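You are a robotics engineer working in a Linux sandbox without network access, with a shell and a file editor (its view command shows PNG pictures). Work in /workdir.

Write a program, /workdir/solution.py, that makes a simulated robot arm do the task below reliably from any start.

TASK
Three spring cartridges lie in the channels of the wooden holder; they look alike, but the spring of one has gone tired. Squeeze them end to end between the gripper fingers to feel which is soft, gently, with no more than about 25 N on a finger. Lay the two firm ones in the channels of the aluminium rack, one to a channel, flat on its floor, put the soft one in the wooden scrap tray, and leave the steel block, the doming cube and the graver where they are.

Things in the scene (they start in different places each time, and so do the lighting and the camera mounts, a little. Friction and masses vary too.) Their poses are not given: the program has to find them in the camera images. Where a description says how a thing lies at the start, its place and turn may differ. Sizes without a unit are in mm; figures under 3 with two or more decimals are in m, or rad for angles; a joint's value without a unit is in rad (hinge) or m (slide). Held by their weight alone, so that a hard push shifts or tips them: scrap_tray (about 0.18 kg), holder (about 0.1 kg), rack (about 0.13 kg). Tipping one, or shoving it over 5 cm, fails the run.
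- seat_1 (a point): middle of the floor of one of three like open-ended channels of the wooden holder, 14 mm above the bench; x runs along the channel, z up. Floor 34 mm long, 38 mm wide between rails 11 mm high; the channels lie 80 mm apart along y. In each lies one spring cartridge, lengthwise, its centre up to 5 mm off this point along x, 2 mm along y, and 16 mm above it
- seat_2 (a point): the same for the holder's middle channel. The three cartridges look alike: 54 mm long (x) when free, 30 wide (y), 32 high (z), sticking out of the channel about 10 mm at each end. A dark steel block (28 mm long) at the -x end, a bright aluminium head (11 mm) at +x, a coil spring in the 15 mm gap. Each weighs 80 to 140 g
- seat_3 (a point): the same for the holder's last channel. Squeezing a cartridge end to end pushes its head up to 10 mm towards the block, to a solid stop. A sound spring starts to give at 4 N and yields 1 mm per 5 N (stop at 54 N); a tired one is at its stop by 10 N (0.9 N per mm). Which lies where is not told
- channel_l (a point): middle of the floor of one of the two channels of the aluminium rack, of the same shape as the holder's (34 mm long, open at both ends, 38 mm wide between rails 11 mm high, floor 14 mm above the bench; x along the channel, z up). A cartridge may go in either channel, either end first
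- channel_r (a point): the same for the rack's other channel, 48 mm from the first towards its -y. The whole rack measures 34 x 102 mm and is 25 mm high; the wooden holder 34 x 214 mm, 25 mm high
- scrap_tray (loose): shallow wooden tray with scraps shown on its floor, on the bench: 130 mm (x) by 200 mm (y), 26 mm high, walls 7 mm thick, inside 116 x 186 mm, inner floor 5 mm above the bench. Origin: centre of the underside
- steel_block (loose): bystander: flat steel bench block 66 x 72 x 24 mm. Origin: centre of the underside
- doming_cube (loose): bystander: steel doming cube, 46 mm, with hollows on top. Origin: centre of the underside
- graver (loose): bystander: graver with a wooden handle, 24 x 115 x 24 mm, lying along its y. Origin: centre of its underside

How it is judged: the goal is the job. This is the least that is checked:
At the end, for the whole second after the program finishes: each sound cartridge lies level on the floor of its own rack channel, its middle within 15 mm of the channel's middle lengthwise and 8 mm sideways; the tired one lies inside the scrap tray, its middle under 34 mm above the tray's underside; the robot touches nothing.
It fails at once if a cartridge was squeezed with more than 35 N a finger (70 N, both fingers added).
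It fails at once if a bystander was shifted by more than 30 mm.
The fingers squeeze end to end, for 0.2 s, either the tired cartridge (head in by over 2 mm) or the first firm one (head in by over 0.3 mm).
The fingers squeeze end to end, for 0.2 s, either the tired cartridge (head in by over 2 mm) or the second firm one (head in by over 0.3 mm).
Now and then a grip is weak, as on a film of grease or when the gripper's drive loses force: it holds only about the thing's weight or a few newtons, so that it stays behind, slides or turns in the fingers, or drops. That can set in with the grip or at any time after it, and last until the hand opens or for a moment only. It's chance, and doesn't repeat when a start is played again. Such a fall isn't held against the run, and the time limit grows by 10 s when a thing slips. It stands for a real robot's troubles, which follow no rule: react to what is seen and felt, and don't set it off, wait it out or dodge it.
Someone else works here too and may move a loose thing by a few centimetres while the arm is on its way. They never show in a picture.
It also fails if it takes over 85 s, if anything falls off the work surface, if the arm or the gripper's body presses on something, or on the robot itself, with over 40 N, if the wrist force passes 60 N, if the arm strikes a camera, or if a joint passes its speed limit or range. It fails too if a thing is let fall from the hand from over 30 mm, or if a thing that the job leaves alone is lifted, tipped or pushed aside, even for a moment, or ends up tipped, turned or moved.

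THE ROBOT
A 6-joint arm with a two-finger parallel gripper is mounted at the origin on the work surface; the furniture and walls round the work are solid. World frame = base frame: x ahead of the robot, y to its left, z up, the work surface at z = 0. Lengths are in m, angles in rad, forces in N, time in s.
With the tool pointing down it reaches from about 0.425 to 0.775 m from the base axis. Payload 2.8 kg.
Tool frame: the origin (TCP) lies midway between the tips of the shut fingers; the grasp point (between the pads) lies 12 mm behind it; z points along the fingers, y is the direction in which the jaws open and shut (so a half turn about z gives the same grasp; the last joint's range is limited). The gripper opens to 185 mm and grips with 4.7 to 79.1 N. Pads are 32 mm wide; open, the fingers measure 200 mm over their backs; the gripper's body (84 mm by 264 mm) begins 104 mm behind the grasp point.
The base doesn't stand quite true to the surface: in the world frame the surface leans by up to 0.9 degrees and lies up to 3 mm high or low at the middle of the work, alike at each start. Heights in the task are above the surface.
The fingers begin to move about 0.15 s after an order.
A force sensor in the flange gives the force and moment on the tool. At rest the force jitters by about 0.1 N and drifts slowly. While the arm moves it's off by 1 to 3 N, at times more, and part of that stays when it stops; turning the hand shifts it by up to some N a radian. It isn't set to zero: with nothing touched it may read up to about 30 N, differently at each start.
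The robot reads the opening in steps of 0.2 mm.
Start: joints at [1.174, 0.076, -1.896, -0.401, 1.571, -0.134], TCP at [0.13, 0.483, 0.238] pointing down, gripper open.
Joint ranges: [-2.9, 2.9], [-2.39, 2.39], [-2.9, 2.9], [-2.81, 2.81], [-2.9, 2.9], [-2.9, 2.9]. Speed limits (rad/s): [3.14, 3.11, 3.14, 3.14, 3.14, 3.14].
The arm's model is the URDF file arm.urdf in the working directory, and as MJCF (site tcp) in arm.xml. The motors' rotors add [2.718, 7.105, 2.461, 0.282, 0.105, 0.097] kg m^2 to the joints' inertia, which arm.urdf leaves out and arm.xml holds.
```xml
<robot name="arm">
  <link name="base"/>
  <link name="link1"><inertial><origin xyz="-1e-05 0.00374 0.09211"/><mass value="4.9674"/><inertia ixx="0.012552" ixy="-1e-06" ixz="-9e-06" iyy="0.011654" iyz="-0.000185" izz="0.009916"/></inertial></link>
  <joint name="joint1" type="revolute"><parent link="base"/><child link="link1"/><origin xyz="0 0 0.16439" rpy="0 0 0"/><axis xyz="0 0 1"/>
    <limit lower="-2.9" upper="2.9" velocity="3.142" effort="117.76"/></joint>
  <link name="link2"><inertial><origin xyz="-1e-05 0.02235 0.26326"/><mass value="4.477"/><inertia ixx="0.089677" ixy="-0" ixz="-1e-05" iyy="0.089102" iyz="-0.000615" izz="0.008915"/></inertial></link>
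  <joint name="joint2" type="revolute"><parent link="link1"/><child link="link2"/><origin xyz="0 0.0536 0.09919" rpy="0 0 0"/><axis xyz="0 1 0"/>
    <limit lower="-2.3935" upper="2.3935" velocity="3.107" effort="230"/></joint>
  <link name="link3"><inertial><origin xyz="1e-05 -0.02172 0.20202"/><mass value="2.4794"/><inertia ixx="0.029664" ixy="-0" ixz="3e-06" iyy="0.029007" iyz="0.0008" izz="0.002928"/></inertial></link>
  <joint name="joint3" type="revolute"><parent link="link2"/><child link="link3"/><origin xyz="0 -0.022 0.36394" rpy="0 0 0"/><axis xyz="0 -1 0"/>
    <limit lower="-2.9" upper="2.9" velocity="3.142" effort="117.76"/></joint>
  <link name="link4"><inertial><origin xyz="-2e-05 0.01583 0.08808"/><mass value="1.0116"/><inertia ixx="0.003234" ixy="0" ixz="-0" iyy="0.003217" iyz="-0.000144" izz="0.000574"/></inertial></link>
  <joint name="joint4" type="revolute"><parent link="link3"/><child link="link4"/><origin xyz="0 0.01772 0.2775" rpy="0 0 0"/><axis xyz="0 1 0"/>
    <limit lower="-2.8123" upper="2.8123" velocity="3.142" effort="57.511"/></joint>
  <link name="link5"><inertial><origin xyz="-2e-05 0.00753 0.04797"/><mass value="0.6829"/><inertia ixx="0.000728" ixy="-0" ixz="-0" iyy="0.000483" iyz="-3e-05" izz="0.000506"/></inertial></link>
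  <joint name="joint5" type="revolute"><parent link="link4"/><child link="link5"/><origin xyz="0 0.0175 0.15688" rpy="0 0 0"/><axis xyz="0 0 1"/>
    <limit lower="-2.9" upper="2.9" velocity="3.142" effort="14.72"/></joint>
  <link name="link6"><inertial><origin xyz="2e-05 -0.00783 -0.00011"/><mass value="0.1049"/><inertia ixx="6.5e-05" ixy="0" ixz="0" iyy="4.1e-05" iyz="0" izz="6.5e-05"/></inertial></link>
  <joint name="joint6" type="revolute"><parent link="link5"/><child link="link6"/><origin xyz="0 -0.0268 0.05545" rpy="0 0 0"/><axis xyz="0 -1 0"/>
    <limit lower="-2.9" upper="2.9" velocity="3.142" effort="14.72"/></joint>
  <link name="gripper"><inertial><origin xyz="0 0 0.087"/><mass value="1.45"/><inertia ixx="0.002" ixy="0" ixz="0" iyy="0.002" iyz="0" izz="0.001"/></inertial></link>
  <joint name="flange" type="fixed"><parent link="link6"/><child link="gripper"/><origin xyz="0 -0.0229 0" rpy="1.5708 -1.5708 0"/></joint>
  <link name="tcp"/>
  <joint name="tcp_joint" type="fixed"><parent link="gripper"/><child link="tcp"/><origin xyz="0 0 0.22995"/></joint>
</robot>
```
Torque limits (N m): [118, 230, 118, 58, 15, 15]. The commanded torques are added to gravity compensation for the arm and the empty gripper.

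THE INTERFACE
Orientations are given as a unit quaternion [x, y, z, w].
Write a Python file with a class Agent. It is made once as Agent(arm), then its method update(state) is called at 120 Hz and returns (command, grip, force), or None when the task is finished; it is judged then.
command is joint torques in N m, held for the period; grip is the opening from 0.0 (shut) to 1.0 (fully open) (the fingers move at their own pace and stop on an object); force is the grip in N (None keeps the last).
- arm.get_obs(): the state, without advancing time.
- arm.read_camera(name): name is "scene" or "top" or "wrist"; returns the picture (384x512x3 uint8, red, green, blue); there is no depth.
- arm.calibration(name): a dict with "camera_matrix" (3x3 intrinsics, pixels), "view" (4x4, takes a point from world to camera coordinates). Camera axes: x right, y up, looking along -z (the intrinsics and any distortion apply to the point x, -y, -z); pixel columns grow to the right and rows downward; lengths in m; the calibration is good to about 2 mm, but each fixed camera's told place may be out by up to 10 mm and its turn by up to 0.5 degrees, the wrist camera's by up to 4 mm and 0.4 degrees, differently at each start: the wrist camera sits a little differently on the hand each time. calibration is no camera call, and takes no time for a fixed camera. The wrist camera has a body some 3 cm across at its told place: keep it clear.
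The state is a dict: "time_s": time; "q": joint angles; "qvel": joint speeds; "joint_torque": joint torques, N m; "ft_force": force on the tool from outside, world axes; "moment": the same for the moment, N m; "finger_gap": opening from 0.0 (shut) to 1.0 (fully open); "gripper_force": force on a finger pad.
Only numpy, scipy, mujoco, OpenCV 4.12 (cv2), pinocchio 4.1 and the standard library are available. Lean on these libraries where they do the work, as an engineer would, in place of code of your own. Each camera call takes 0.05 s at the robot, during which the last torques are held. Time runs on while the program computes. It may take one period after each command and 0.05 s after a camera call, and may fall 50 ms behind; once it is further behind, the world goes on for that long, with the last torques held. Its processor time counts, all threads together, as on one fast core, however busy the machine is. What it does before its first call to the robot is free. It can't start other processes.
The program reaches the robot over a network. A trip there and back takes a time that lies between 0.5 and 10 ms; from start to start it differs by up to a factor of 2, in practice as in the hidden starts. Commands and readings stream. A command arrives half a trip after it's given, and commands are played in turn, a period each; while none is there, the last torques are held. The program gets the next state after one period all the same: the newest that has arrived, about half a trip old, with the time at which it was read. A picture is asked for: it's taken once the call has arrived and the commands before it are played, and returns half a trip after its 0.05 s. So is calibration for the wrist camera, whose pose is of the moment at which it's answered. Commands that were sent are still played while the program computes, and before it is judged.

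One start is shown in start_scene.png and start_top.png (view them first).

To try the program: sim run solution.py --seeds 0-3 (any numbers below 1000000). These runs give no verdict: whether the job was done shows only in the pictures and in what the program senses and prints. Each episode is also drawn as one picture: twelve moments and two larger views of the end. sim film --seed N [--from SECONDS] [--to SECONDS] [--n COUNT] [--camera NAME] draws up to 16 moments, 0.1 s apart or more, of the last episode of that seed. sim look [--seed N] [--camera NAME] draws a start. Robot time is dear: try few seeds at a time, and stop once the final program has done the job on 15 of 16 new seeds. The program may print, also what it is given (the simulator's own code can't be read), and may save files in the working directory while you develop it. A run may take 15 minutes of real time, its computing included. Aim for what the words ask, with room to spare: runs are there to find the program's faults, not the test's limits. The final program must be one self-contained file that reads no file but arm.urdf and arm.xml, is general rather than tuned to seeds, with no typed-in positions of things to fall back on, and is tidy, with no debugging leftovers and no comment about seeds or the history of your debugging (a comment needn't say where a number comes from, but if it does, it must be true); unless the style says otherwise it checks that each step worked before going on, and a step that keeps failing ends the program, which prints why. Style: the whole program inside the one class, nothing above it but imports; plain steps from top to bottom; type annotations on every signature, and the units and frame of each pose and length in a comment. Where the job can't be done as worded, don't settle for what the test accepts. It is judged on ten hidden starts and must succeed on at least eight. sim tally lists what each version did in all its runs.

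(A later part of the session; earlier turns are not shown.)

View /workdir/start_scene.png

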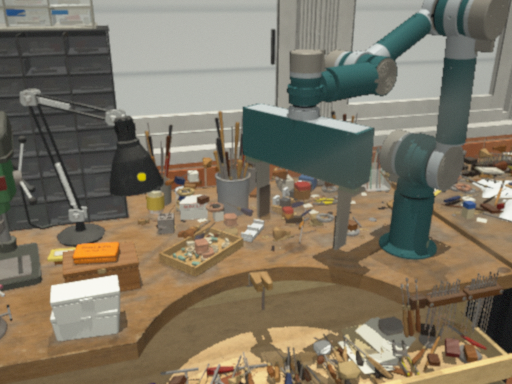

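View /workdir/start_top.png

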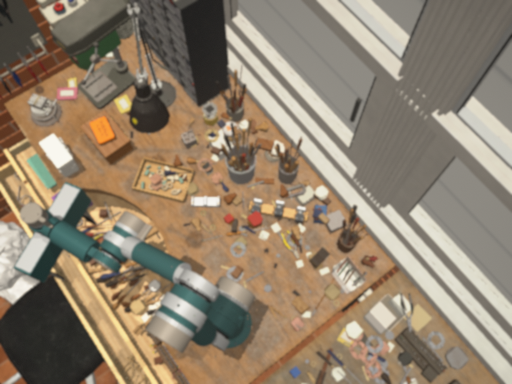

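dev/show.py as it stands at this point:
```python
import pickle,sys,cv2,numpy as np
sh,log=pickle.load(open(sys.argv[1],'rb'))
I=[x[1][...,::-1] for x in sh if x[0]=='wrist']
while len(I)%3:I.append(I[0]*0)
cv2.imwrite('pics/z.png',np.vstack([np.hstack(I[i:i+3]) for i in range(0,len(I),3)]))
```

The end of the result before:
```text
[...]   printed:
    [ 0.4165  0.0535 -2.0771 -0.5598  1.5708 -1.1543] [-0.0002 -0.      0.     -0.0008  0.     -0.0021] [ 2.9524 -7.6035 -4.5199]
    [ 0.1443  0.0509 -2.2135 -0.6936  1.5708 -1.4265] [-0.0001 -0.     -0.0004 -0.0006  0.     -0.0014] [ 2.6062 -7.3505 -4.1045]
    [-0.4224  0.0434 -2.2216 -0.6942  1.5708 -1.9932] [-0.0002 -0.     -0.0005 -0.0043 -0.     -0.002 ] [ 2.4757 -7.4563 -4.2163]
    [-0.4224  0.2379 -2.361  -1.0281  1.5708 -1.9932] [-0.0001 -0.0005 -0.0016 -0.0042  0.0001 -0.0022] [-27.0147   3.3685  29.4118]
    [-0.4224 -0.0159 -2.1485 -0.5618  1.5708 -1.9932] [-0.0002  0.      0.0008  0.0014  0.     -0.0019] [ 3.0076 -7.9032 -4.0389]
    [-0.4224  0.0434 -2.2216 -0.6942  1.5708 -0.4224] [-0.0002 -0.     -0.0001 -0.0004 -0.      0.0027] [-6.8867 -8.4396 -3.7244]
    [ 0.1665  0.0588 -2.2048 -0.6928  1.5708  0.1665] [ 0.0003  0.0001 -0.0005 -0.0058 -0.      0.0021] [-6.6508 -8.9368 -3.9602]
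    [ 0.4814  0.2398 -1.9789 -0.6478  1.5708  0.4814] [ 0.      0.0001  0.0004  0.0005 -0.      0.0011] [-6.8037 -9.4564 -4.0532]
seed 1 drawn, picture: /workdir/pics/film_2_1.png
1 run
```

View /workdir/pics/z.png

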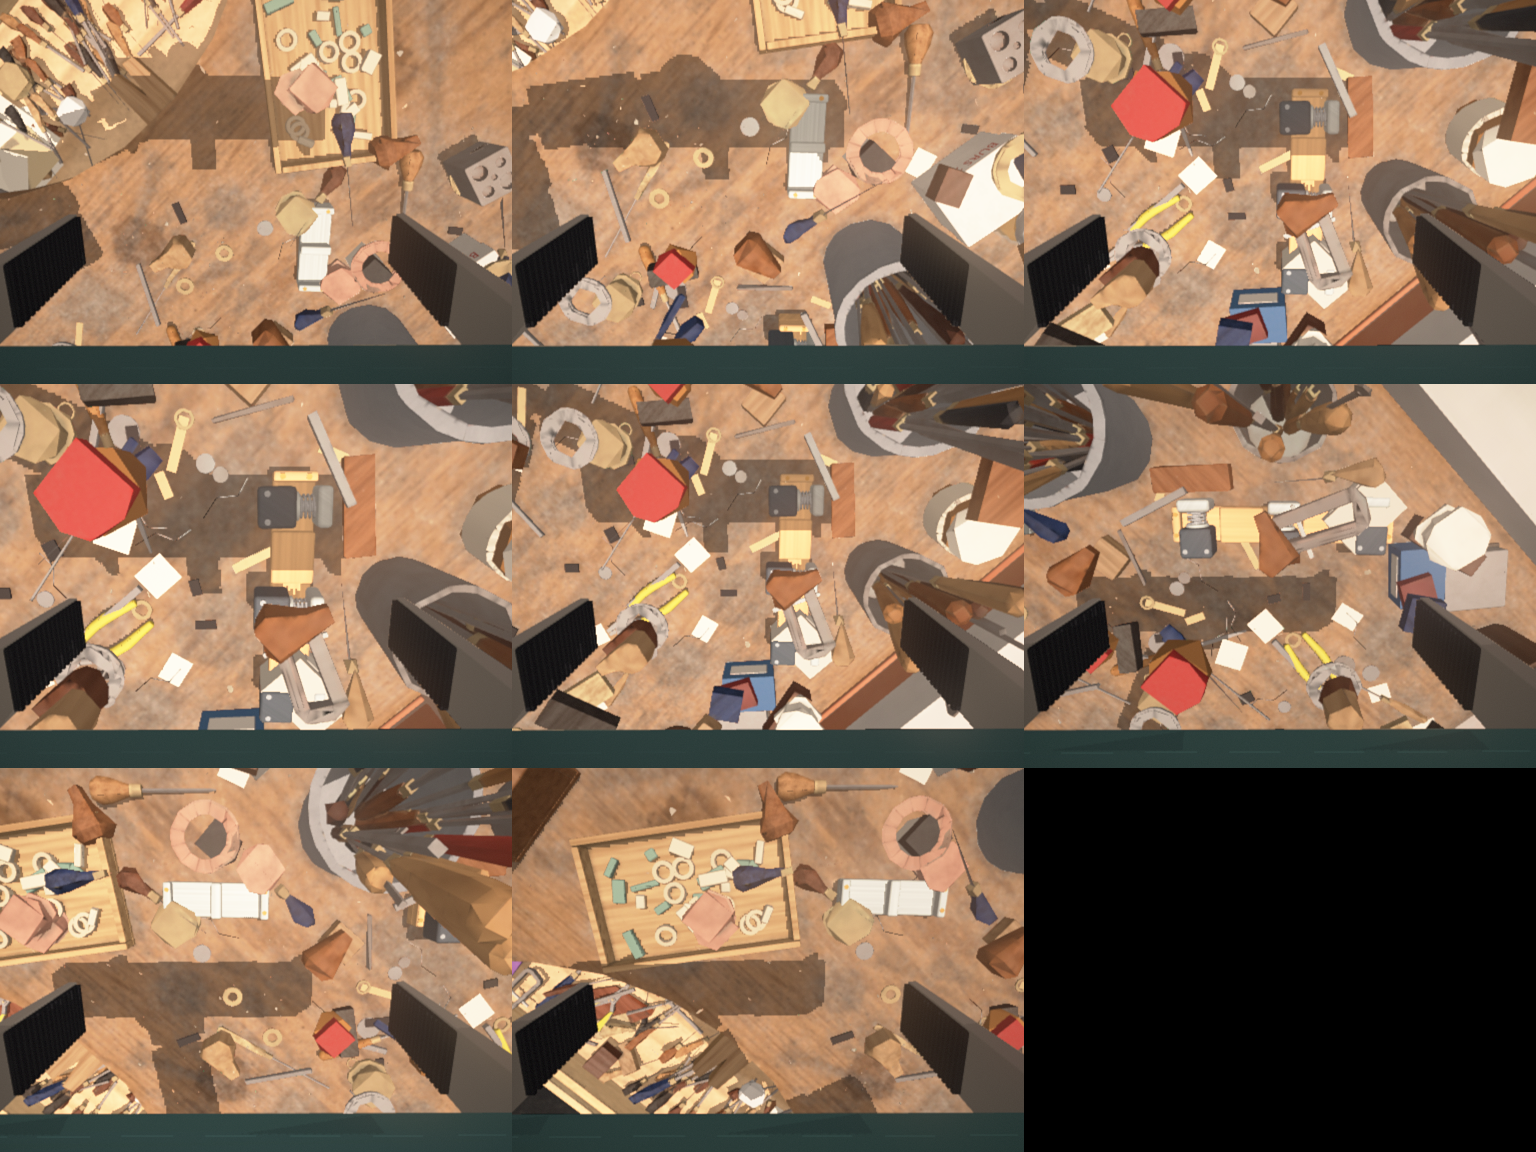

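```bash
cd /workdir; sim film --seed 1 --from 5 --to 7 --n 6 --camera scene; python - <<'E'
import pickle,numpy as np,sys
sys.path.insert(0,'dev')
import mujoco
np.set_printoptions(precision=4,suppress=True,linewidth=170)
sh,log=pickle.load(open('data/a_000.pkl','rb'));L=np.array(log)
m=mujoco.MjModel.from_xml_path('arm.xml');d=mujoco.MjData(m)
def fk(q): d.qpos[:]=q;mujoco.mj_kinematics(m,d);return d.site_xpos[0].copy()
for r in L[::8]:
    if r[0]<8: print('%.2f'%r[0],fk(r[7:13]),(fk(r[7:13])-fk(r[1:7]))*1e3,r[25:28],r[19:25].round(1))
for n,im,c,T,t in sh[2:]: print((np.linalg.inv(T)@np.linalg.inv(c['view']))[:3].ravel())
E
```

View /workdir/pics/film_2_1.png

```text
picture: /workdir/pics/part_0_1.png
0.00 [0.1297 0.4824 0.2377] [0. 0. 0.] [ 1.3749 -9.0069 -4.0542] [ 0.  -0.1  0.1 -0.  -0.  -0. ]
0.18 [0.1296 0.4822 0.2376] [-0.2548 -0.0779 -0.0511] [ 1.9024 -0.0224 -1.2545] [-4.7 -5.3 -4.  -0.2 -0.1 -0.2]
0.25 [0.13   0.4819 0.2376] [-1.0361  0.6408  0.0542] [-0.0676 -7.7766 -5.3293] [-11.8 -18.6 -10.9  -0.6  -0.3  -0.8]
0.32 [0.133  0.4792 0.237 ] [-1.3249  0.7773 -0.0584] [-0.0846 -7.2751 -2.6285] [-11.8 -18.1 -11.8  -1.5  -0.3  -1.2]
0.38 [0.1387 0.4731 0.2355] [-1.523  -0.3355 -0.7578] [-0.698  -8.3299 -3.8948] [-12.2 -17.3 -11.1  -3.1  -0.3  -1.2]
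0.45 [0.1474 0.4644 0.2337] [-1.6597 -1.3353 -1.3198] [-0.5803 -7.7576 -3.9315] [-13.  -16.  -11.   -3.2  -0.4  -1.2]
0.52 [0.1595 0.4543 0.2323] [-1.3979 -1.204  -1.0859] [-0.7562 -6.5186 -2.8462] [-13.5 -14.1 -10.5  -2.9  -0.4  -1.2]
0.58 [0.1747 0.442  0.2306] [-1.0791 -0.8112 -0.7372] [ 0.9354 -5.0639 -3.1429] [-13.6 -11.2  -9.5  -2.9  -0.4  -1.3]
0.65 [0.1925 0.4273 0.2284] [-0.7821 -0.4716 -0.4357] [ 0.9535 -7.501  -5.6878] [-13.2  -8.3  -8.3  -2.8  -0.3  -1.3]
0.72 [0.2123 0.4106 0.2258] [-0.6071 -0.2639 -0.2601] [ 1.8834 -7.9502 -6.165 ] [-12.5  -5.4  -6.9  -2.9  -0.3  -1.3]
0.78 [0.2337 0.3924 0.223 ] [-0.4302 -0.1583 -0.168 ] [ 1.5905 -7.8233 -5.5173] [-11.   -2.5  -5.8  -3.   -0.3  -1.2]
0.85 [0.2561 0.3733 0.2199] [-0.3118 -0.1345 -0.1021] [ 0.6217 -8.7951 -4.9163] [-9.3 -0.1 -4.8 -2.9 -0.2 -1.2]
0.92 [0.2787 0.3539 0.2168] [-0.2102 -0.174  -0.0972] [ 1.1977 -7.4257 -5.6111] [-7.4  5.1 -4.5 -2.9 -0.2 -1.1]
0.98 [0.3006 0.3347 0.2146] [-0.3212 -0.4578  0.8204] [ 3.0919 -9.0855 -3.6145] [-5.3 25.  -4.1 -2.8 -0.1 -1. ]
1.05 [0.3215 0.3166 0.212 ] [-0.3397 -0.5476  1.0823] [ 1.0922 -8.8255 -2.2324] [-3.5 18.6 -3.9 -2.9 -0.1 -0.9]
1.12 [0.3406 0.3001 0.2087] [-0.3962 -0.627   0.4922] [ 1.9823 -8.8201 -4.5338] [-1.9 12.8  1.8 -2.9 -0.1 -0.8]
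1.18 [0.3568 0.2852 0.2049] [-1.0526 -1.0497 -1.0008] [ 1.3825 -8.8243 -5.4812] [-0.8  9.8 10.9 -2.8 -0.  -0.8]
1.25 [0.3707 0.2729 0.2022] [-1.3343 -1.1646 -1.7454] [ 3.3457 -8.5625 -4.3256] [-0.   7.2  8.5 -2.7 -0.  -0.7]
1.32 [0.3823 0.2636 0.2009] [-0.8982 -0.8875 -1.4011] [ 3.5143 -8.6021 -2.7794] [ 0.5  5.1  6.4 -2.6  0.  -0.6]
1.38 [0.3908 0.2569 0.2003] [-0.4548 -0.6024 -0.9052] [ 4.5128 -7.7225 -3.4615] [ 0.2  4.3  5.4 -2.6  0.  -0.6]
1.45 [0.3963 0.2527 0.2   ] [-0.1289 -0.4063 -0.478 ] [ 4.457  -7.5836 -4.6872] [-0.4  4.7  5.3 -2.6 -0.  -0.6]
1.52 [0.3991 0.2505 0.2   ] [ 0.0611 -0.2427 -0.1758] [ 3.1168 -8.2328 -3.8693] [-1.6  5.8  5.4 -2.6 -0.  -0.6]
1.58 [0.4    0.2499 0.1999] [ 0.082  -0.1245 -0.0656] [ 2.8774 -7.6027 -4.1582] [-3.6  7.6  6.  -2.6 -0.1 -0.7]
1.65 [0.4002 0.2499 0.2001] [ 0.16   -0.0509  0.0718] [ 2.5921 -7.0861 -4.1333] [-4.8  9.9  6.4 -2.5 -0.1 -0.7]
1.72 [0.4002 0.25   0.2001] [ 0.2156 -0.0075  0.1382] [ 2.7589 -7.4247 -3.8981] [-4.8 10.1  6.4 -2.5 -0.1 -0.6]
1.78 [0.4002 0.25   0.2002] [0.2385 0.0018 0.1663] [ 2.7155 -7.4213 -4.218 ] [-4.6 10.2  6.4 -2.4 -0.1 -0.6]
1.85 [0.4002 0.25   0.2002] [0.2386 0.0068 0.1728] [ 2.7605 -7.301  -3.9015] [-4.5 10.6  6.5 -2.4 -0.1 -0.6]
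1.92 [0.4002 0.25   0.2002] [ 0.2342 -0.0124  0.1531] [ 2.4809 -7.3539 -4.3446] [-4.6 10.5  6.4 -2.3 -0.1 -0.5]
2.05 [0.4002 0.25   0.2002] [0.1953 0.1423 0.1921] [ 2.6758 -6.9738 -3.8786] [-8.1  8.5  3.8 -2.3 -0.2 -0.6]
2.12 [0.4009 0.249  0.2002] [0.487  0.578  0.5849] [ 1.9056 -6.4207 -4.389 ] [-10.    2.5  -5.7  -2.5  -0.3  -1. ]
2.18 [0.4027 0.2455 0.1998] [1.2806 1.0142 1.1553] [ 3.0103 -5.3949 -3.9579] [-11.  -10.1 -13.5  -2.9  -0.3  -0.9]
2.25 [0.4044 0.2386 0.1974] [1.3195 0.9899 0.4901] [ 3.9517 -5.6553 -4.3838] [-11.3 -14.4 -11.   -3.   -0.3  -1. ]
2.32 [0.4065 0.2284 0.1945] [0.9419 0.6971 0.1059] [ 3.5893 -5.8992 -3.2179] [-10.6 -10.2  -9.4  -3.1  -0.3  -1. ]
2.38 [0.4092 0.2157 0.1913] [ 0.5334  0.4307 -0.0097] [ 2.8552 -6.1635 -3.3796] [-9.6 -7.4 -8.4 -3.  -0.3 -1. ]
2.45 [0.4124 0.2014 0.1877] [ 0.2178  0.1997 -0.0784] [ 2.3885 -8.204  -3.5415] [-8.1 -6.1 -7.3 -3.  -0.2 -0.9]
2.52 [0.416  0.1863 0.1839] [ 0.048   0.0529 -0.1139] [ 2.271  -6.9556 -2.3733] [-6.2 -6.2 -6.5 -3.  -0.2 -0.9]
2.58 [0.4195 0.1715 0.1804] [-0.0763 -0.0796  0.0256] [ 3.219  -6.4869 -4.3938] [-4.3  0.8 -5.8 -2.9 -0.1 -0.8]
2.65 [0.4227 0.158  0.1777] [-0.215  -0.2184  0.6313] [ 3.3281 -7.6368 -3.2827] [-2.4 14.2 -5.2 -2.9 -0.1 -0.7]
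2.72 [0.4255 0.1467 0.1753] [-0.2497 -0.3002  1.0969] [ 3.1617 -9.1571 -3.3494] [-1.1 12.5 -5.  -2.8 -0.  -0.7]
2.78 [0.4277 0.1383 0.1731] [-0.1581 -0.3104  0.9169] [ 2.895  -7.9949 -2.7112] [-0.2  8.2 -5.  -2.7 -0.  -0.6]
2.85 [0.4291 0.1329 0.1714] [-0.0764 -0.2613  0.5804] [ 3.3487 -8.3902 -4.1553] [-0.5  7.1 -5.1 -2.6 -0.  -0.6]
2.92 [0.4299 0.1304 0.1705] [ 0.0273 -0.1702  0.3762] [ 2.5312 -8.1085 -4.286 ] [-1.7  7.7 -5.6 -2.6 -0.  -0.6]
2.98 [0.4301 0.1299 0.1703] [ 0.0697 -0.0621  0.2542] [ 2.3448 -7.3592 -4.1022] [-4.   9.2 -6.2 -2.6 -0.1 -0.7]
3.05 [0.4301 0.13   0.1701] [ 0.0508 -0.0385  0.1336] [ 2.4964 -7.4898 -3.9206] [-5.   9.1 -6.1 -2.7 -0.1 -0.7]
3.12 [0.43 0.13 0.17] [ 0.0262 -0.0457  0.0366] [ 2.63   -7.2771 -3.9094] [-4.8  9.1 -5.9 -2.7 -0.1 -0.7]
3.18 [0.43   0.1299 0.17  ] [ 0.0216 -0.061   0.0014] [ 2.5321 -7.0484 -3.9086] [-4.7  9.3 -5.6 -2.6 -0.1 -0.6]
3.25 [0.43 0.13 0.17] [ 0.0157 -0.0415 -0.0279] [ 2.7924 -7.2076 -3.995 ] [-4.8  9.4 -5.6 -2.6 -0.1 -0.6]
3.38 [0.43 0.13 0.17] [ 0.0274 -0.0375 -0.0143] [ 2.6062 -7.3505 -4.1045] [-4.8  9.4 -5.4 -2.6 -0.1 -0.6]
3.45 [0.4301 0.1297 0.17  ] [ 0.0992  0.2681 -0.0164] [ 2.1169 -6.2044 -3.6584] [-10.    1.1  -8.7  -2.5  -0.3  -0.9]
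3.52 [0.4302 0.1271 0.1694] [ 0.1944  0.4859 -0.6369] [ 1.6302 -5.8645 -3.7663] [-12.2 -19.3  -8.8  -3.   -0.3  -1. ]
3.58 [0.43   0.1206 0.1687] [ 0.0363  0.4899 -1.3217] [ 2.374  -6.0309 -5.8928] [-13.5 -18.3  -8.7  -3.1  -0.4  -1. ]
3.65 [0.4299 0.1098 0.1688] [-0.0973  0.4638 -1.1706] [ 2.7782 -5.6884 -5.924 ] [-14.5 -14.2  -8.5  -3.   -0.4  -1.1]
3.72 [0.4302 0.0946 0.1694] [ 0.1507  0.4338 -0.5831] [ 3.0818 -5.8898 -4.0438] [-14.4 -11.   -7.5  -2.6  -0.4  -1.1]
3.78 [0.4302 0.0753 0.1698] [ 0.2203  0.3607 -0.2002] [ 3.6948 -5.0131 -3.5862] [-13.6  -7.9  -6.2  -2.7  -0.4  -1.1]
3.85 [0.4302 0.0527 0.17  ] [ 0.1519  0.2628 -0.0437] [ 3.4726 -5.6586 -5.5163] [-12.1  -4.7  -5.2  -2.6  -0.3  -1.1]
3.92 [0.4301 0.0278 0.17  ] [0.0731 0.1336 0.0111] [ 0.5967 -6.1393 -6.256 ] [-9.9 -2.5 -4.2 -2.6 -0.3 -1.1]
3.98 [0.4301 0.0018 0.1701] [0.0789 0.021  0.0834] [ 1.7234 -6.3514 -4.9726] [-7.6 -1.5 -3.9 -2.5 -0.2 -1. ]
4.05 [ 0.4294 -0.024   0.1701] [-0.5832 -0.0377  0.0915] [ 3.3656 -6.4595 -3.4061] [-4.7 20.1  4.7 -2.7 -0.1 -0.9]
4.12 [ 0.4279 -0.0481  0.1694] [-2.1088  0.2587 -0.648 ] [ 2.9338 -8.5577 -3.3637] [-2.6 18.4 11.8 -2.7 -0.1 -0.8]
4.18 [ 0.4278 -0.0698  0.1691] [-2.1824  0.2891 -0.9133] [ 1.9842 -8.9185 -4.1275] [-0.7 11.9  8.5 -2.5 -0.  -0.7]
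4.25 [ 0.4286 -0.0882  0.1694] [-1.3985  0.0883 -0.5835] [  2.7468 -10.132   -4.8047] [ 0.6  8.1  6.3 -2.2 -0.  -0.7]
4.32 [ 0.4295 -0.1026  0.1699] [-0.5188 -0.2077 -0.1137] [ 3.7943 -9.3708 -4.4684] [ 1.1  5.7  5.1 -1.8  0.  -0.6]
4.38 [ 0.4301 -0.1126  0.1703] [ 0.122  -0.4664  0.2674] [ 2.8649 -8.2737 -3.2344] [ 1.1  5.   4.4 -1.5  0.  -0.6]
4.45 [ 0.4306 -0.1182  0.1705] [ 0.5572 -0.5762  0.5293] [ 2.4815 -8.8788 -3.6513] [-0.1  5.4  4.8 -1.3 -0.  -0.6]
4.52 [ 0.4308 -0.1203  0.1707] [ 0.7764 -0.539   0.6603] [ 3.1622 -8.1728 -4.05  ] [-2.4  6.9  5.4 -1.1 -0.1 -0.6]
4.58 [ 0.4308 -0.1205  0.1707] [ 0.83   -0.4518  0.6886] [ 2.8451 -7.5035 -3.8518] [-5.  10.3  6.8 -0.9 -0.1 -0.7]
4.65 [ 0.4309 -0.1205  0.1707] [ 0.8561 -0.4689  0.7032] [ 2.7674 -7.7368 -4.043 ] [-4.9 10.2  6.8 -0.6 -0.1 -0.6]
4.72 [ 0.4309 -0.1205  0.1707] [ 0.8637 -0.4698  0.7181] [ 2.6562 -7.2983 -4.3559] [-4.9 10.8  6.9 -0.3 -0.1 -0.6]
4.78 [ 0.4308 -0.1205  0.1707] [ 0.8471 -0.4689  0.7171] [ 2.8187 -7.2742 -4.4675] [-4.7 10.9  6.9 -0.  -0.1 -0.6]
4.85 [ 0.4309 -0.1205  0.1707] [ 0.8634 -0.473   0.719 ] [ 2.9087 -7.3487 -4.3375] [-4.6 11.   6.9  0.2 -0.1 -0.5]
4.98 [ 0.4308 -0.1205  0.1707] [ 0.8479 -0.4641  0.7362] [ 2.3748 -7.8549 -4.0663] [-4.5 13.6  5.8  0.4 -0.1 -0.5]
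5.05 [ 0.4308 -0.1204  0.1702] [ 0.7674 -0.4125  0.7665] [ 2.2837 -7.4674 -3.482 ] [-4.5 15.7 -0.6 -0.6 -0.1 -0.5]
5.12 [ 0.4304 -0.1203  0.1683] [ 0.3916 -0.2569  0.7657] [ 3.0583 -7.5995 -2.8698] [ -4.4  18.1 -12.4  -2.9  -0.1  -0.5]
5.18 [ 0.4293 -0.1198  0.1641] [-0.6746  0.2261  0.1302] [ 2.8352 -7.3507 -2.8095] [ -4.3  19.3 -12.2  -4.   -0.1  -0.4]
5.25 [ 0.4289 -0.1196  0.1583] [-1.1245  0.4207 -0.3314] [ 2.534  -6.8856 -4.7616] [ -4.   19.4 -10.2  -3.8  -0.1  -0.4]
5.32 [ 0.4289 -0.1196  0.1512] [-1.0836  0.3986 -0.4966] [ 2.0945 -7.8015 -2.7222] [-4.  18.6 -8.9 -3.7 -0.1 -0.4]
5.38 [ 0.4292 -0.1197  0.1432] [-0.8251  0.297  -0.4439] [ 2.291  -8.3074 -4.4369] [-3.9 17.1 -8.1 -3.6 -0.1 -0.3]
5.45 [ 0.4294 -0.1198  0.1346] [-0.6185  0.1978 -0.3763] [ 3.0588 -7.7421 -4.2324] [-3.7 14.5 -7.1 -3.4 -0.1 -0.3]
5.52 [ 0.4294 -0.1198  0.1259] [-0.5525  0.165  -0.409 ] [ 2.6838 -7.5085 -2.9813] [-3.7 10.7 -6.3 -3.3 -0.1 -0.3]
5.58 [ 0.4294 -0.1198  0.1178] [-0.63    0.204  -0.5456] [ 3.1701 -7.2866 -4.4775] [-3.5  7.2 -5.5 -3.2 -0.1 -0.2]
5.65 [ 0.4294 -0.1198  0.1108] [-0.6441  0.1991 -0.6014] [ 3.2432 -7.4797 -5.3796] [-3.3  3.8 -4.9 -3.  -0.1 -0.2]
5.72 [ 0.4295 -0.1198  0.1055] [-0.5474  0.1544 -0.543 ] [ 2.1248 -7.5425 -5.2584] [-3.3  1.2 -4.5 -2.8 -0.1 -0.2]
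5.78 [ 0.4296 -0.1199  0.1021] [-0.3533  0.0756 -0.3731] [ 2.9992 -7.4964 -4.8245] [-3.   0.5 -4.5 -2.6 -0.1 -0.1]
5.85 [ 0.4302 -0.1201  0.1009] [ 0.1619 -0.1096  0.2773] [-17.3798  -0.5785  17.4441] [-3.3 10.9 -3.1 -2.1 -0.1 -0.1]
5.92 [ 0.4302 -0.1201  0.1007] [ 0.2255 -0.1233  0.7011] [-17.7267  -0.3854  16.2585] [-3.4 16.6 -3.7 -2.  -0.1 -0.1]
5.98 [ 0.4302 -0.1201  0.1007] [ 0.2236 -0.1294  0.713 ] [-17.7818  -0.2865  17.552 ] [-3.2 18.4 -3.9 -2.  -0.1 -0. ]
6.05 [ 0.4303 -0.1202  0.1007] [ 0.317  -0.1537  0.6627] [-21.2158   1.2692  22.5109] [-3.2 18.5 -3.3 -1.8 -0.1 -0. ]
6.12 [ 0.4303 -0.1202  0.1006] [ 0.3303 -0.1742  0.637 ] [-22.0217   1.4553  24.2029] [-3.1 20.6 -2.9 -1.3 -0.1  0. ]
6.18 [ 0.4303 -0.1202  0.1006] [ 0.344  -0.1659  0.5892] [-23.6161   1.822   26.6009] [-3.1 21.2 -2.1 -1.3 -0.1  0.1]
6.25 [ 0.4304 -0.1202  0.1006] [ 0.3612 -0.173   0.5667] [-24.1695   2.2155  28.1597] [-3.  22.  -1.7 -1.  -0.1  0.1]
6.38 [ 0.4304 -0.1202  0.1005] [ 0.3958 -0.1832  0.0278] [-26.0239   2.8771  28.9658] [ -2.6 -21.9   7.9   0.8  -0.1   0.1]
6.45 [ 0.4313 -0.1207  0.1034] [ 1.3334 -0.6694 -0.9139] [ 3.3055 -6.9574 -7.3766] [ -1.9 -54.4  16.6   5.3  -0.1   0.2]
6.52 [ 0.4328 -0.1213  0.113 ] [ 2.7671 -1.3421 -0.0631] [ 2.6071 -8.0902 -5.7795] [ -1.9 -41.2  15.7   5.3  -0.1   0.2]
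6.58 [ 0.4329 -0.1214  0.1272] [ 2.8772 -1.3655  0.6328] [ 1.9082 -7.6758 -4.4484] [ -2.1 -23.8  14.6   4.9  -0.1   0.2]
6.65 [ 0.4324 -0.1212  0.1443] [ 2.3834 -1.1558  0.9609] [ 2.6012 -8.747  -4.5015] [-2.2 -7.8 11.7  4.4 -0.1  0.3]
6.72 [ 0.4317 -0.1208  0.162 ] [ 1.6645 -0.8213  0.9716] [ 1.0763 -9.9417 -3.0153] [-2.1  2.9  7.7  3.5 -0.1  0.3]
6.78 [ 0.4314 -0.1207  0.1784] [ 1.427  -0.7427  1.197 ] [ 1.2042 -6.8519 -3.7297] [-2.   8.7  2.9  3.2 -0.1  0.3]
6.85 [ 0.4313 -0.1207  0.191 ] [ 1.3299 -0.6785  1.3655] [ 2.683  -6.9171 -3.3065] [-2.   9.4 -0.8  2.7 -0.1  0.3]
6.92 [ 0.431  -0.1205  0.1983] [ 0.9816 -0.527   1.1645] [ 1.7557 -7.0753 -2.9884] [-1.8  6.4 -1.4  2.3 -0.1  0.4]
6.98 [ 0.4305 -0.1203  0.2005] [ 0.4872 -0.314   0.6521] [ 2.9018 -7.6196 -3.4408] [-1.7 -1.9  2.3  2.4 -0.1  0.4]
7.05 [ 0.4301 -0.1201  0.2002] [ 0.1352 -0.1375  0.221 ] [ 3.3612 -7.805  -4.0691] [ -1.5 -10.5   6.3   2.7  -0.1   0.4]
7.12 [ 0.4299 -0.1201  0.2001] [-0.057  -0.0607  0.0527] [ 2.644  -7.573  -4.1773] [ -1.4 -10.6   6.1   2.6  -0.1   0.5]
7.18 [ 0.4299 -0.12    0.2   ] [-0.0707 -0.0444  0.0473] [ 2.8338 -7.9447 -4.2224] [ -1.3 -10.4   5.7   2.6  -0.1   0.5]
7.25 [ 0.4299 -0.1201  0.2   ] [-0.0854 -0.054   0.0387] [ 2.7991 -7.7523 -4.1123] [ -1.2 -10.5   5.4   2.6  -0.1   0.5]
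7.32 [ 0.4299 -0.1201  0.2001] [-0.0747 -0.0601  0.0587] [ 3.079  -7.8701 -3.8838] [ -1.  -10.4   5.    2.5  -0.1   0.6]
7.45 [ 0.4299 -0.12    0.2001] [-0.0712 -0.0458  0.0609] [ 3.2155 -7.83   -4.2368] [-0.9 -9.7  4.4  2.4 -0.1  0.8]
7.52 [ 0.4299 -0.1201  0.2001] [-0.0762 -0.0522  0.189 ] [ 2.7221 -7.8035 -3.8609] [-0.8 -7.   2.7  2.3 -0.1  1.1]
7.58 [ 0.4299 -0.1201  0.2   ] [-0.0761 -0.0558  0.4933] [ 2.5159 -7.9262 -4.0464] [-0.8 -1.8 -0.6  2.  -0.1  1.2]
7.65 [ 0.4299 -0.1201  0.2001] [-0.0727 -0.0545  1.1165] [ 2.5758 -8.6501 -4.0947] [-0.7  7.  -5.7  1.5 -0.1  1.3]
7.72 [ 0.4298 -0.12    0.1999] [-0.1829  0.0041  1.8543] [ 2.9937 -8.3679 -2.2123] [-0.8 15.3 -9.7  0.5 -0.1  1.4]
7.78 [ 0.4285 -0.1194  0.1975] [-1.5412  0.6055  0.7628] [  1.7785 -10.0077  -2.6614] [-0.8 11.9 -7.7 -1.9 -0.1  1.5]
7.85 [ 0.4265 -0.1185  0.1939] [-3.502   1.4856 -1.2461] [ 0.1036 -7.5634 -4.9632] [-0.6 10.5 -7.1 -3.9 -0.   1.5]
7.92 [ 0.4263 -0.1184  0.1913] [-3.7361  1.608  -1.9337] [-0.3393 -9.8993 -3.337 ] [-0.6 10.5 -7.2 -3.3 -0.1  1.6]
7.98 [ 0.4272 -0.1188  0.1895] [-2.7865  1.1531 -1.5726] [-0.2094 -9.5852 -2.5783] [-0.5 10.8 -7.2 -2.9 -0.   1.6]
[ 0.0002  0.9691  0.2466  0.0806  1.     -0.0003  0.0005  0.0057  0.0005  0.2466 -0.9691 -0.2094]
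[ 0.0002  0.9691  0.2466  0.0806  1.     -0.0003  0.0005  0.0057  0.0005  0.2466 -0.9691 -0.2094]
[ 0.0002  0.9691  0.2466  0.0806  1.     -0.0003  0.0005  0.0058  0.0005  0.2466 -0.9691 -0.2094]
[ 0.0002  0.9691  0.2467  0.0806  1.     -0.0003  0.0003  0.0058  0.0004  0.2467 -0.9691 -0.2094]
[ 0.0002  0.9691  0.2466  0.0806  1.     -0.0003  0.0004  0.0057  0.0005  0.2466 -0.9691 -0.2094]
[ 0.0002  0.9691  0.2465  0.0806  1.     -0.0003  0.0005  0.0057  0.0005  0.2465 -0.9691 -0.2094]
[ 0.0001  0.9691  0.2466  0.0806  1.     -0.0003  0.0005  0.0058  0.0005  0.2466 -0.9691 -0.2094]
[ 0.0002  0.9691  0.2465  0.0806  1.     -0.0003  0.0005  0.0057  0.0005  0.2465 -0.9691 -0.2094]
```

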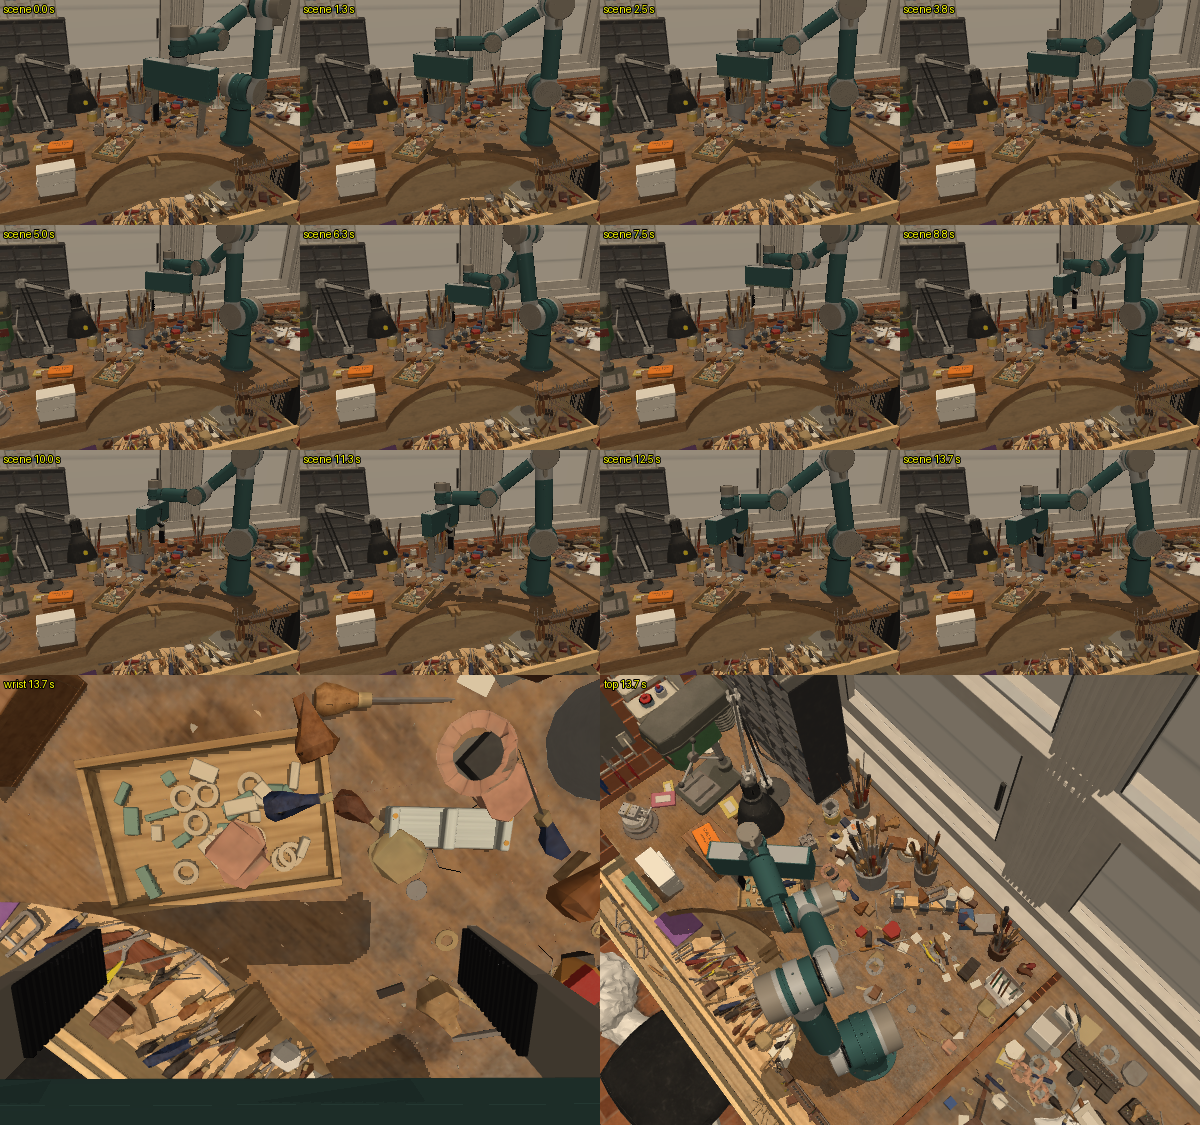

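```bash
cd /workdir; cat dev/base.py > dev/p2.py; cat >> dev/p2.py <<'E'
    tag='b'
    def job(s):
        yield from s.shot('top');yield from s.shot('scene');yield from s.shot('wrist')
        h=np.pi/2
        for p,y,D,g in [((.43,.25,.2),h,1.5,1),((.44,.13,.13),h,1,.4),((.44,.11,.07),h,1,.4),((.42,-.0,.13),h,1.2,.4),((.43,-.15,.14),h,1,.4),((.43,-.16,.08),h,1,.4),((.43,-.12,.14),0,1.5,.4),((.43,-.12,.14),-h,1.5,.4),((.44,.15,.14),-h,1.5,.4),((.44,.15,.14),0,1.5,.4),((.45,.28,.2),0,1.2,.4)]:
            s.grip=g
            yield from s.move(np.array(p),y,D);yield from s.wait(.3);yield from s.shot('wrist');print(s.st['ft_force'])
E
sim run dev/p2.py --seeds 0;python dev/show.py data/b_000.pkl
```

View /workdir/pics/z.png

```text
seed 0: ran (19.58 s)
  peaks (forces smoothed over 0.04 s; joint_speed as a share of its limit): {'wrist_N': 5.71, 'joint_speed': 0.65}
  printed:
    [  2.1754   9.8952 -16.0254]
    [  2.5181   9.9207 -15.8392]
    [  2.0118   9.423  -15.9992]
    [  2.096    9.8194 -16.0114]
    [  2.2514   9.5563 -16.0633]
    [  1.8982   9.6802 -15.4594]
    [ 13.3706  -0.3384 -15.9796]
    [  3.865  -10.9064 -16.0399]
    [  3.8129 -10.8453 -15.7446]
    [ 13.3176   0.1498 -15.5795]
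    [ 12.9087   0.3389 -15.9667]
seed 0 drawn, picture: /workdir/pics/film_3_0.png
1 run
```

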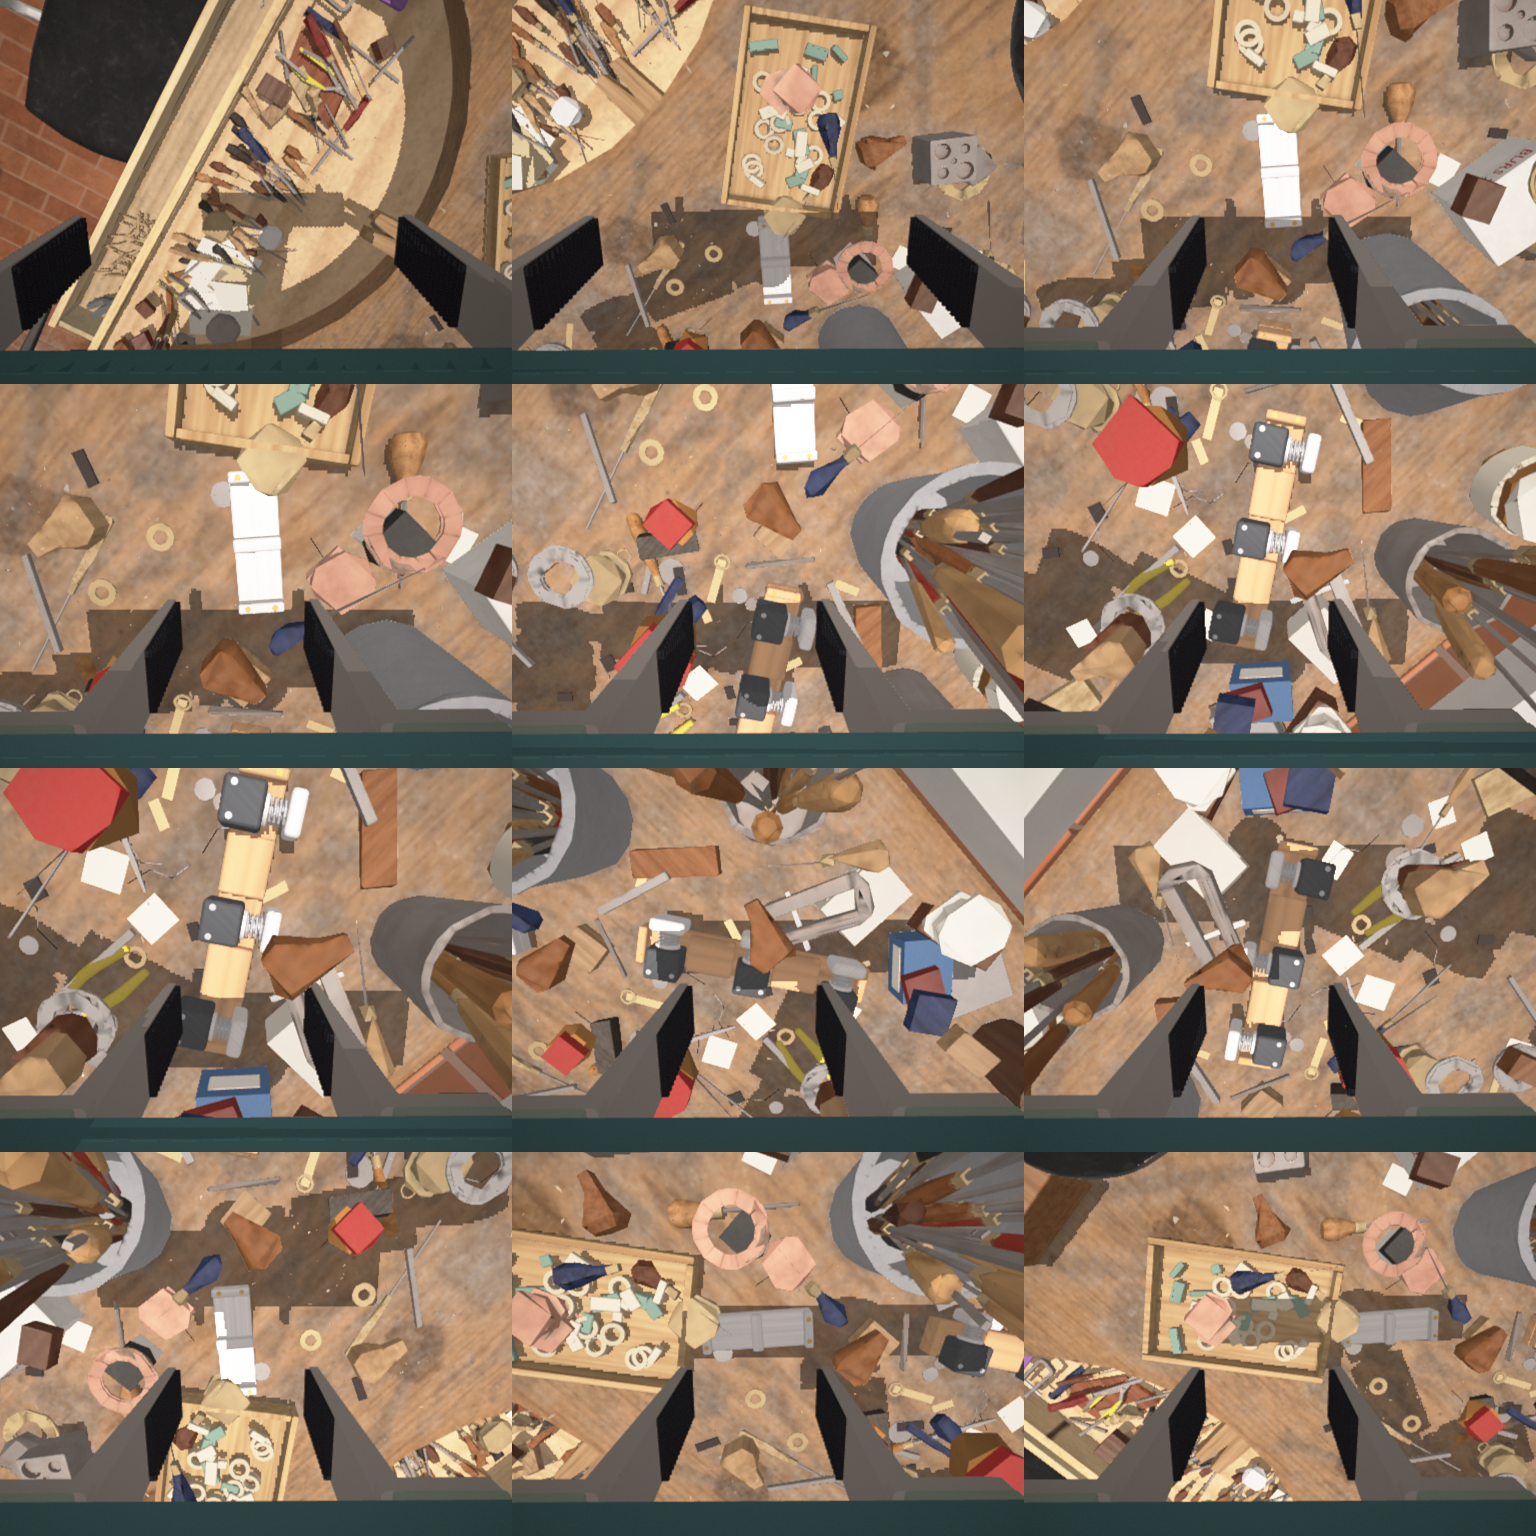

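```bash
cd /workdir; cat > dev/zoom.py <<'E'
import pickle,cv2,numpy as np
sh,_=pickle.load(open('data/b_000.pkl','rb'));W=[x for x in sh if x[0]=='wrist']
def rect(s,cx,cy,z,w=.06,h=.13,res=.00025):
    c=s[2];xs=np.arange(cx-w,cx+w,res);ys=np.arange(cy+h,cy-h,-res);X,Y=np.meshgrid(xs,ys)
    p=np.c_[X.ravel(),Y.ravel(),np.full(X.size,z)]@c['view'][:3,:3].T+c['view'][:3,3];p=(p*[1,-1,-1])@c['camera_matrix'].T;uv=(p[:,:2]/p[:,2:]).reshape(*X.shape,2).astype('f4')
    return cv2.remap(s[1],uv[...,0],uv[...,1],cv2.INTER_CUBIC)[...,::-1]
cv2.imwrite('pics/z.png',np.hstack([rect(W[6],.43,-.12,.025,.05),rect(W[8],.43,-.12,.025,.05),rect(W[3],.45,.15,.025,.04),rect(W[9],.45,.15,.025,.04),rect(W[10],.45,.15,.025,.04)]))
cv2.imwrite('pics/z2.png',np.vstack([cv2.resize(W[1][1][190:,:,::-1],None,fx=3,fy=3,interpolation=cv2.INTER_CUBIC),cv2.resize(W[3][1][190:,:,::-1],None,fx=3,fy=3,interpolation=cv2.INTER_CUBIC)]))
E
python dev/zoom.py
```

View /workdir/pics/z.png

View /workdir/pics/z2.png

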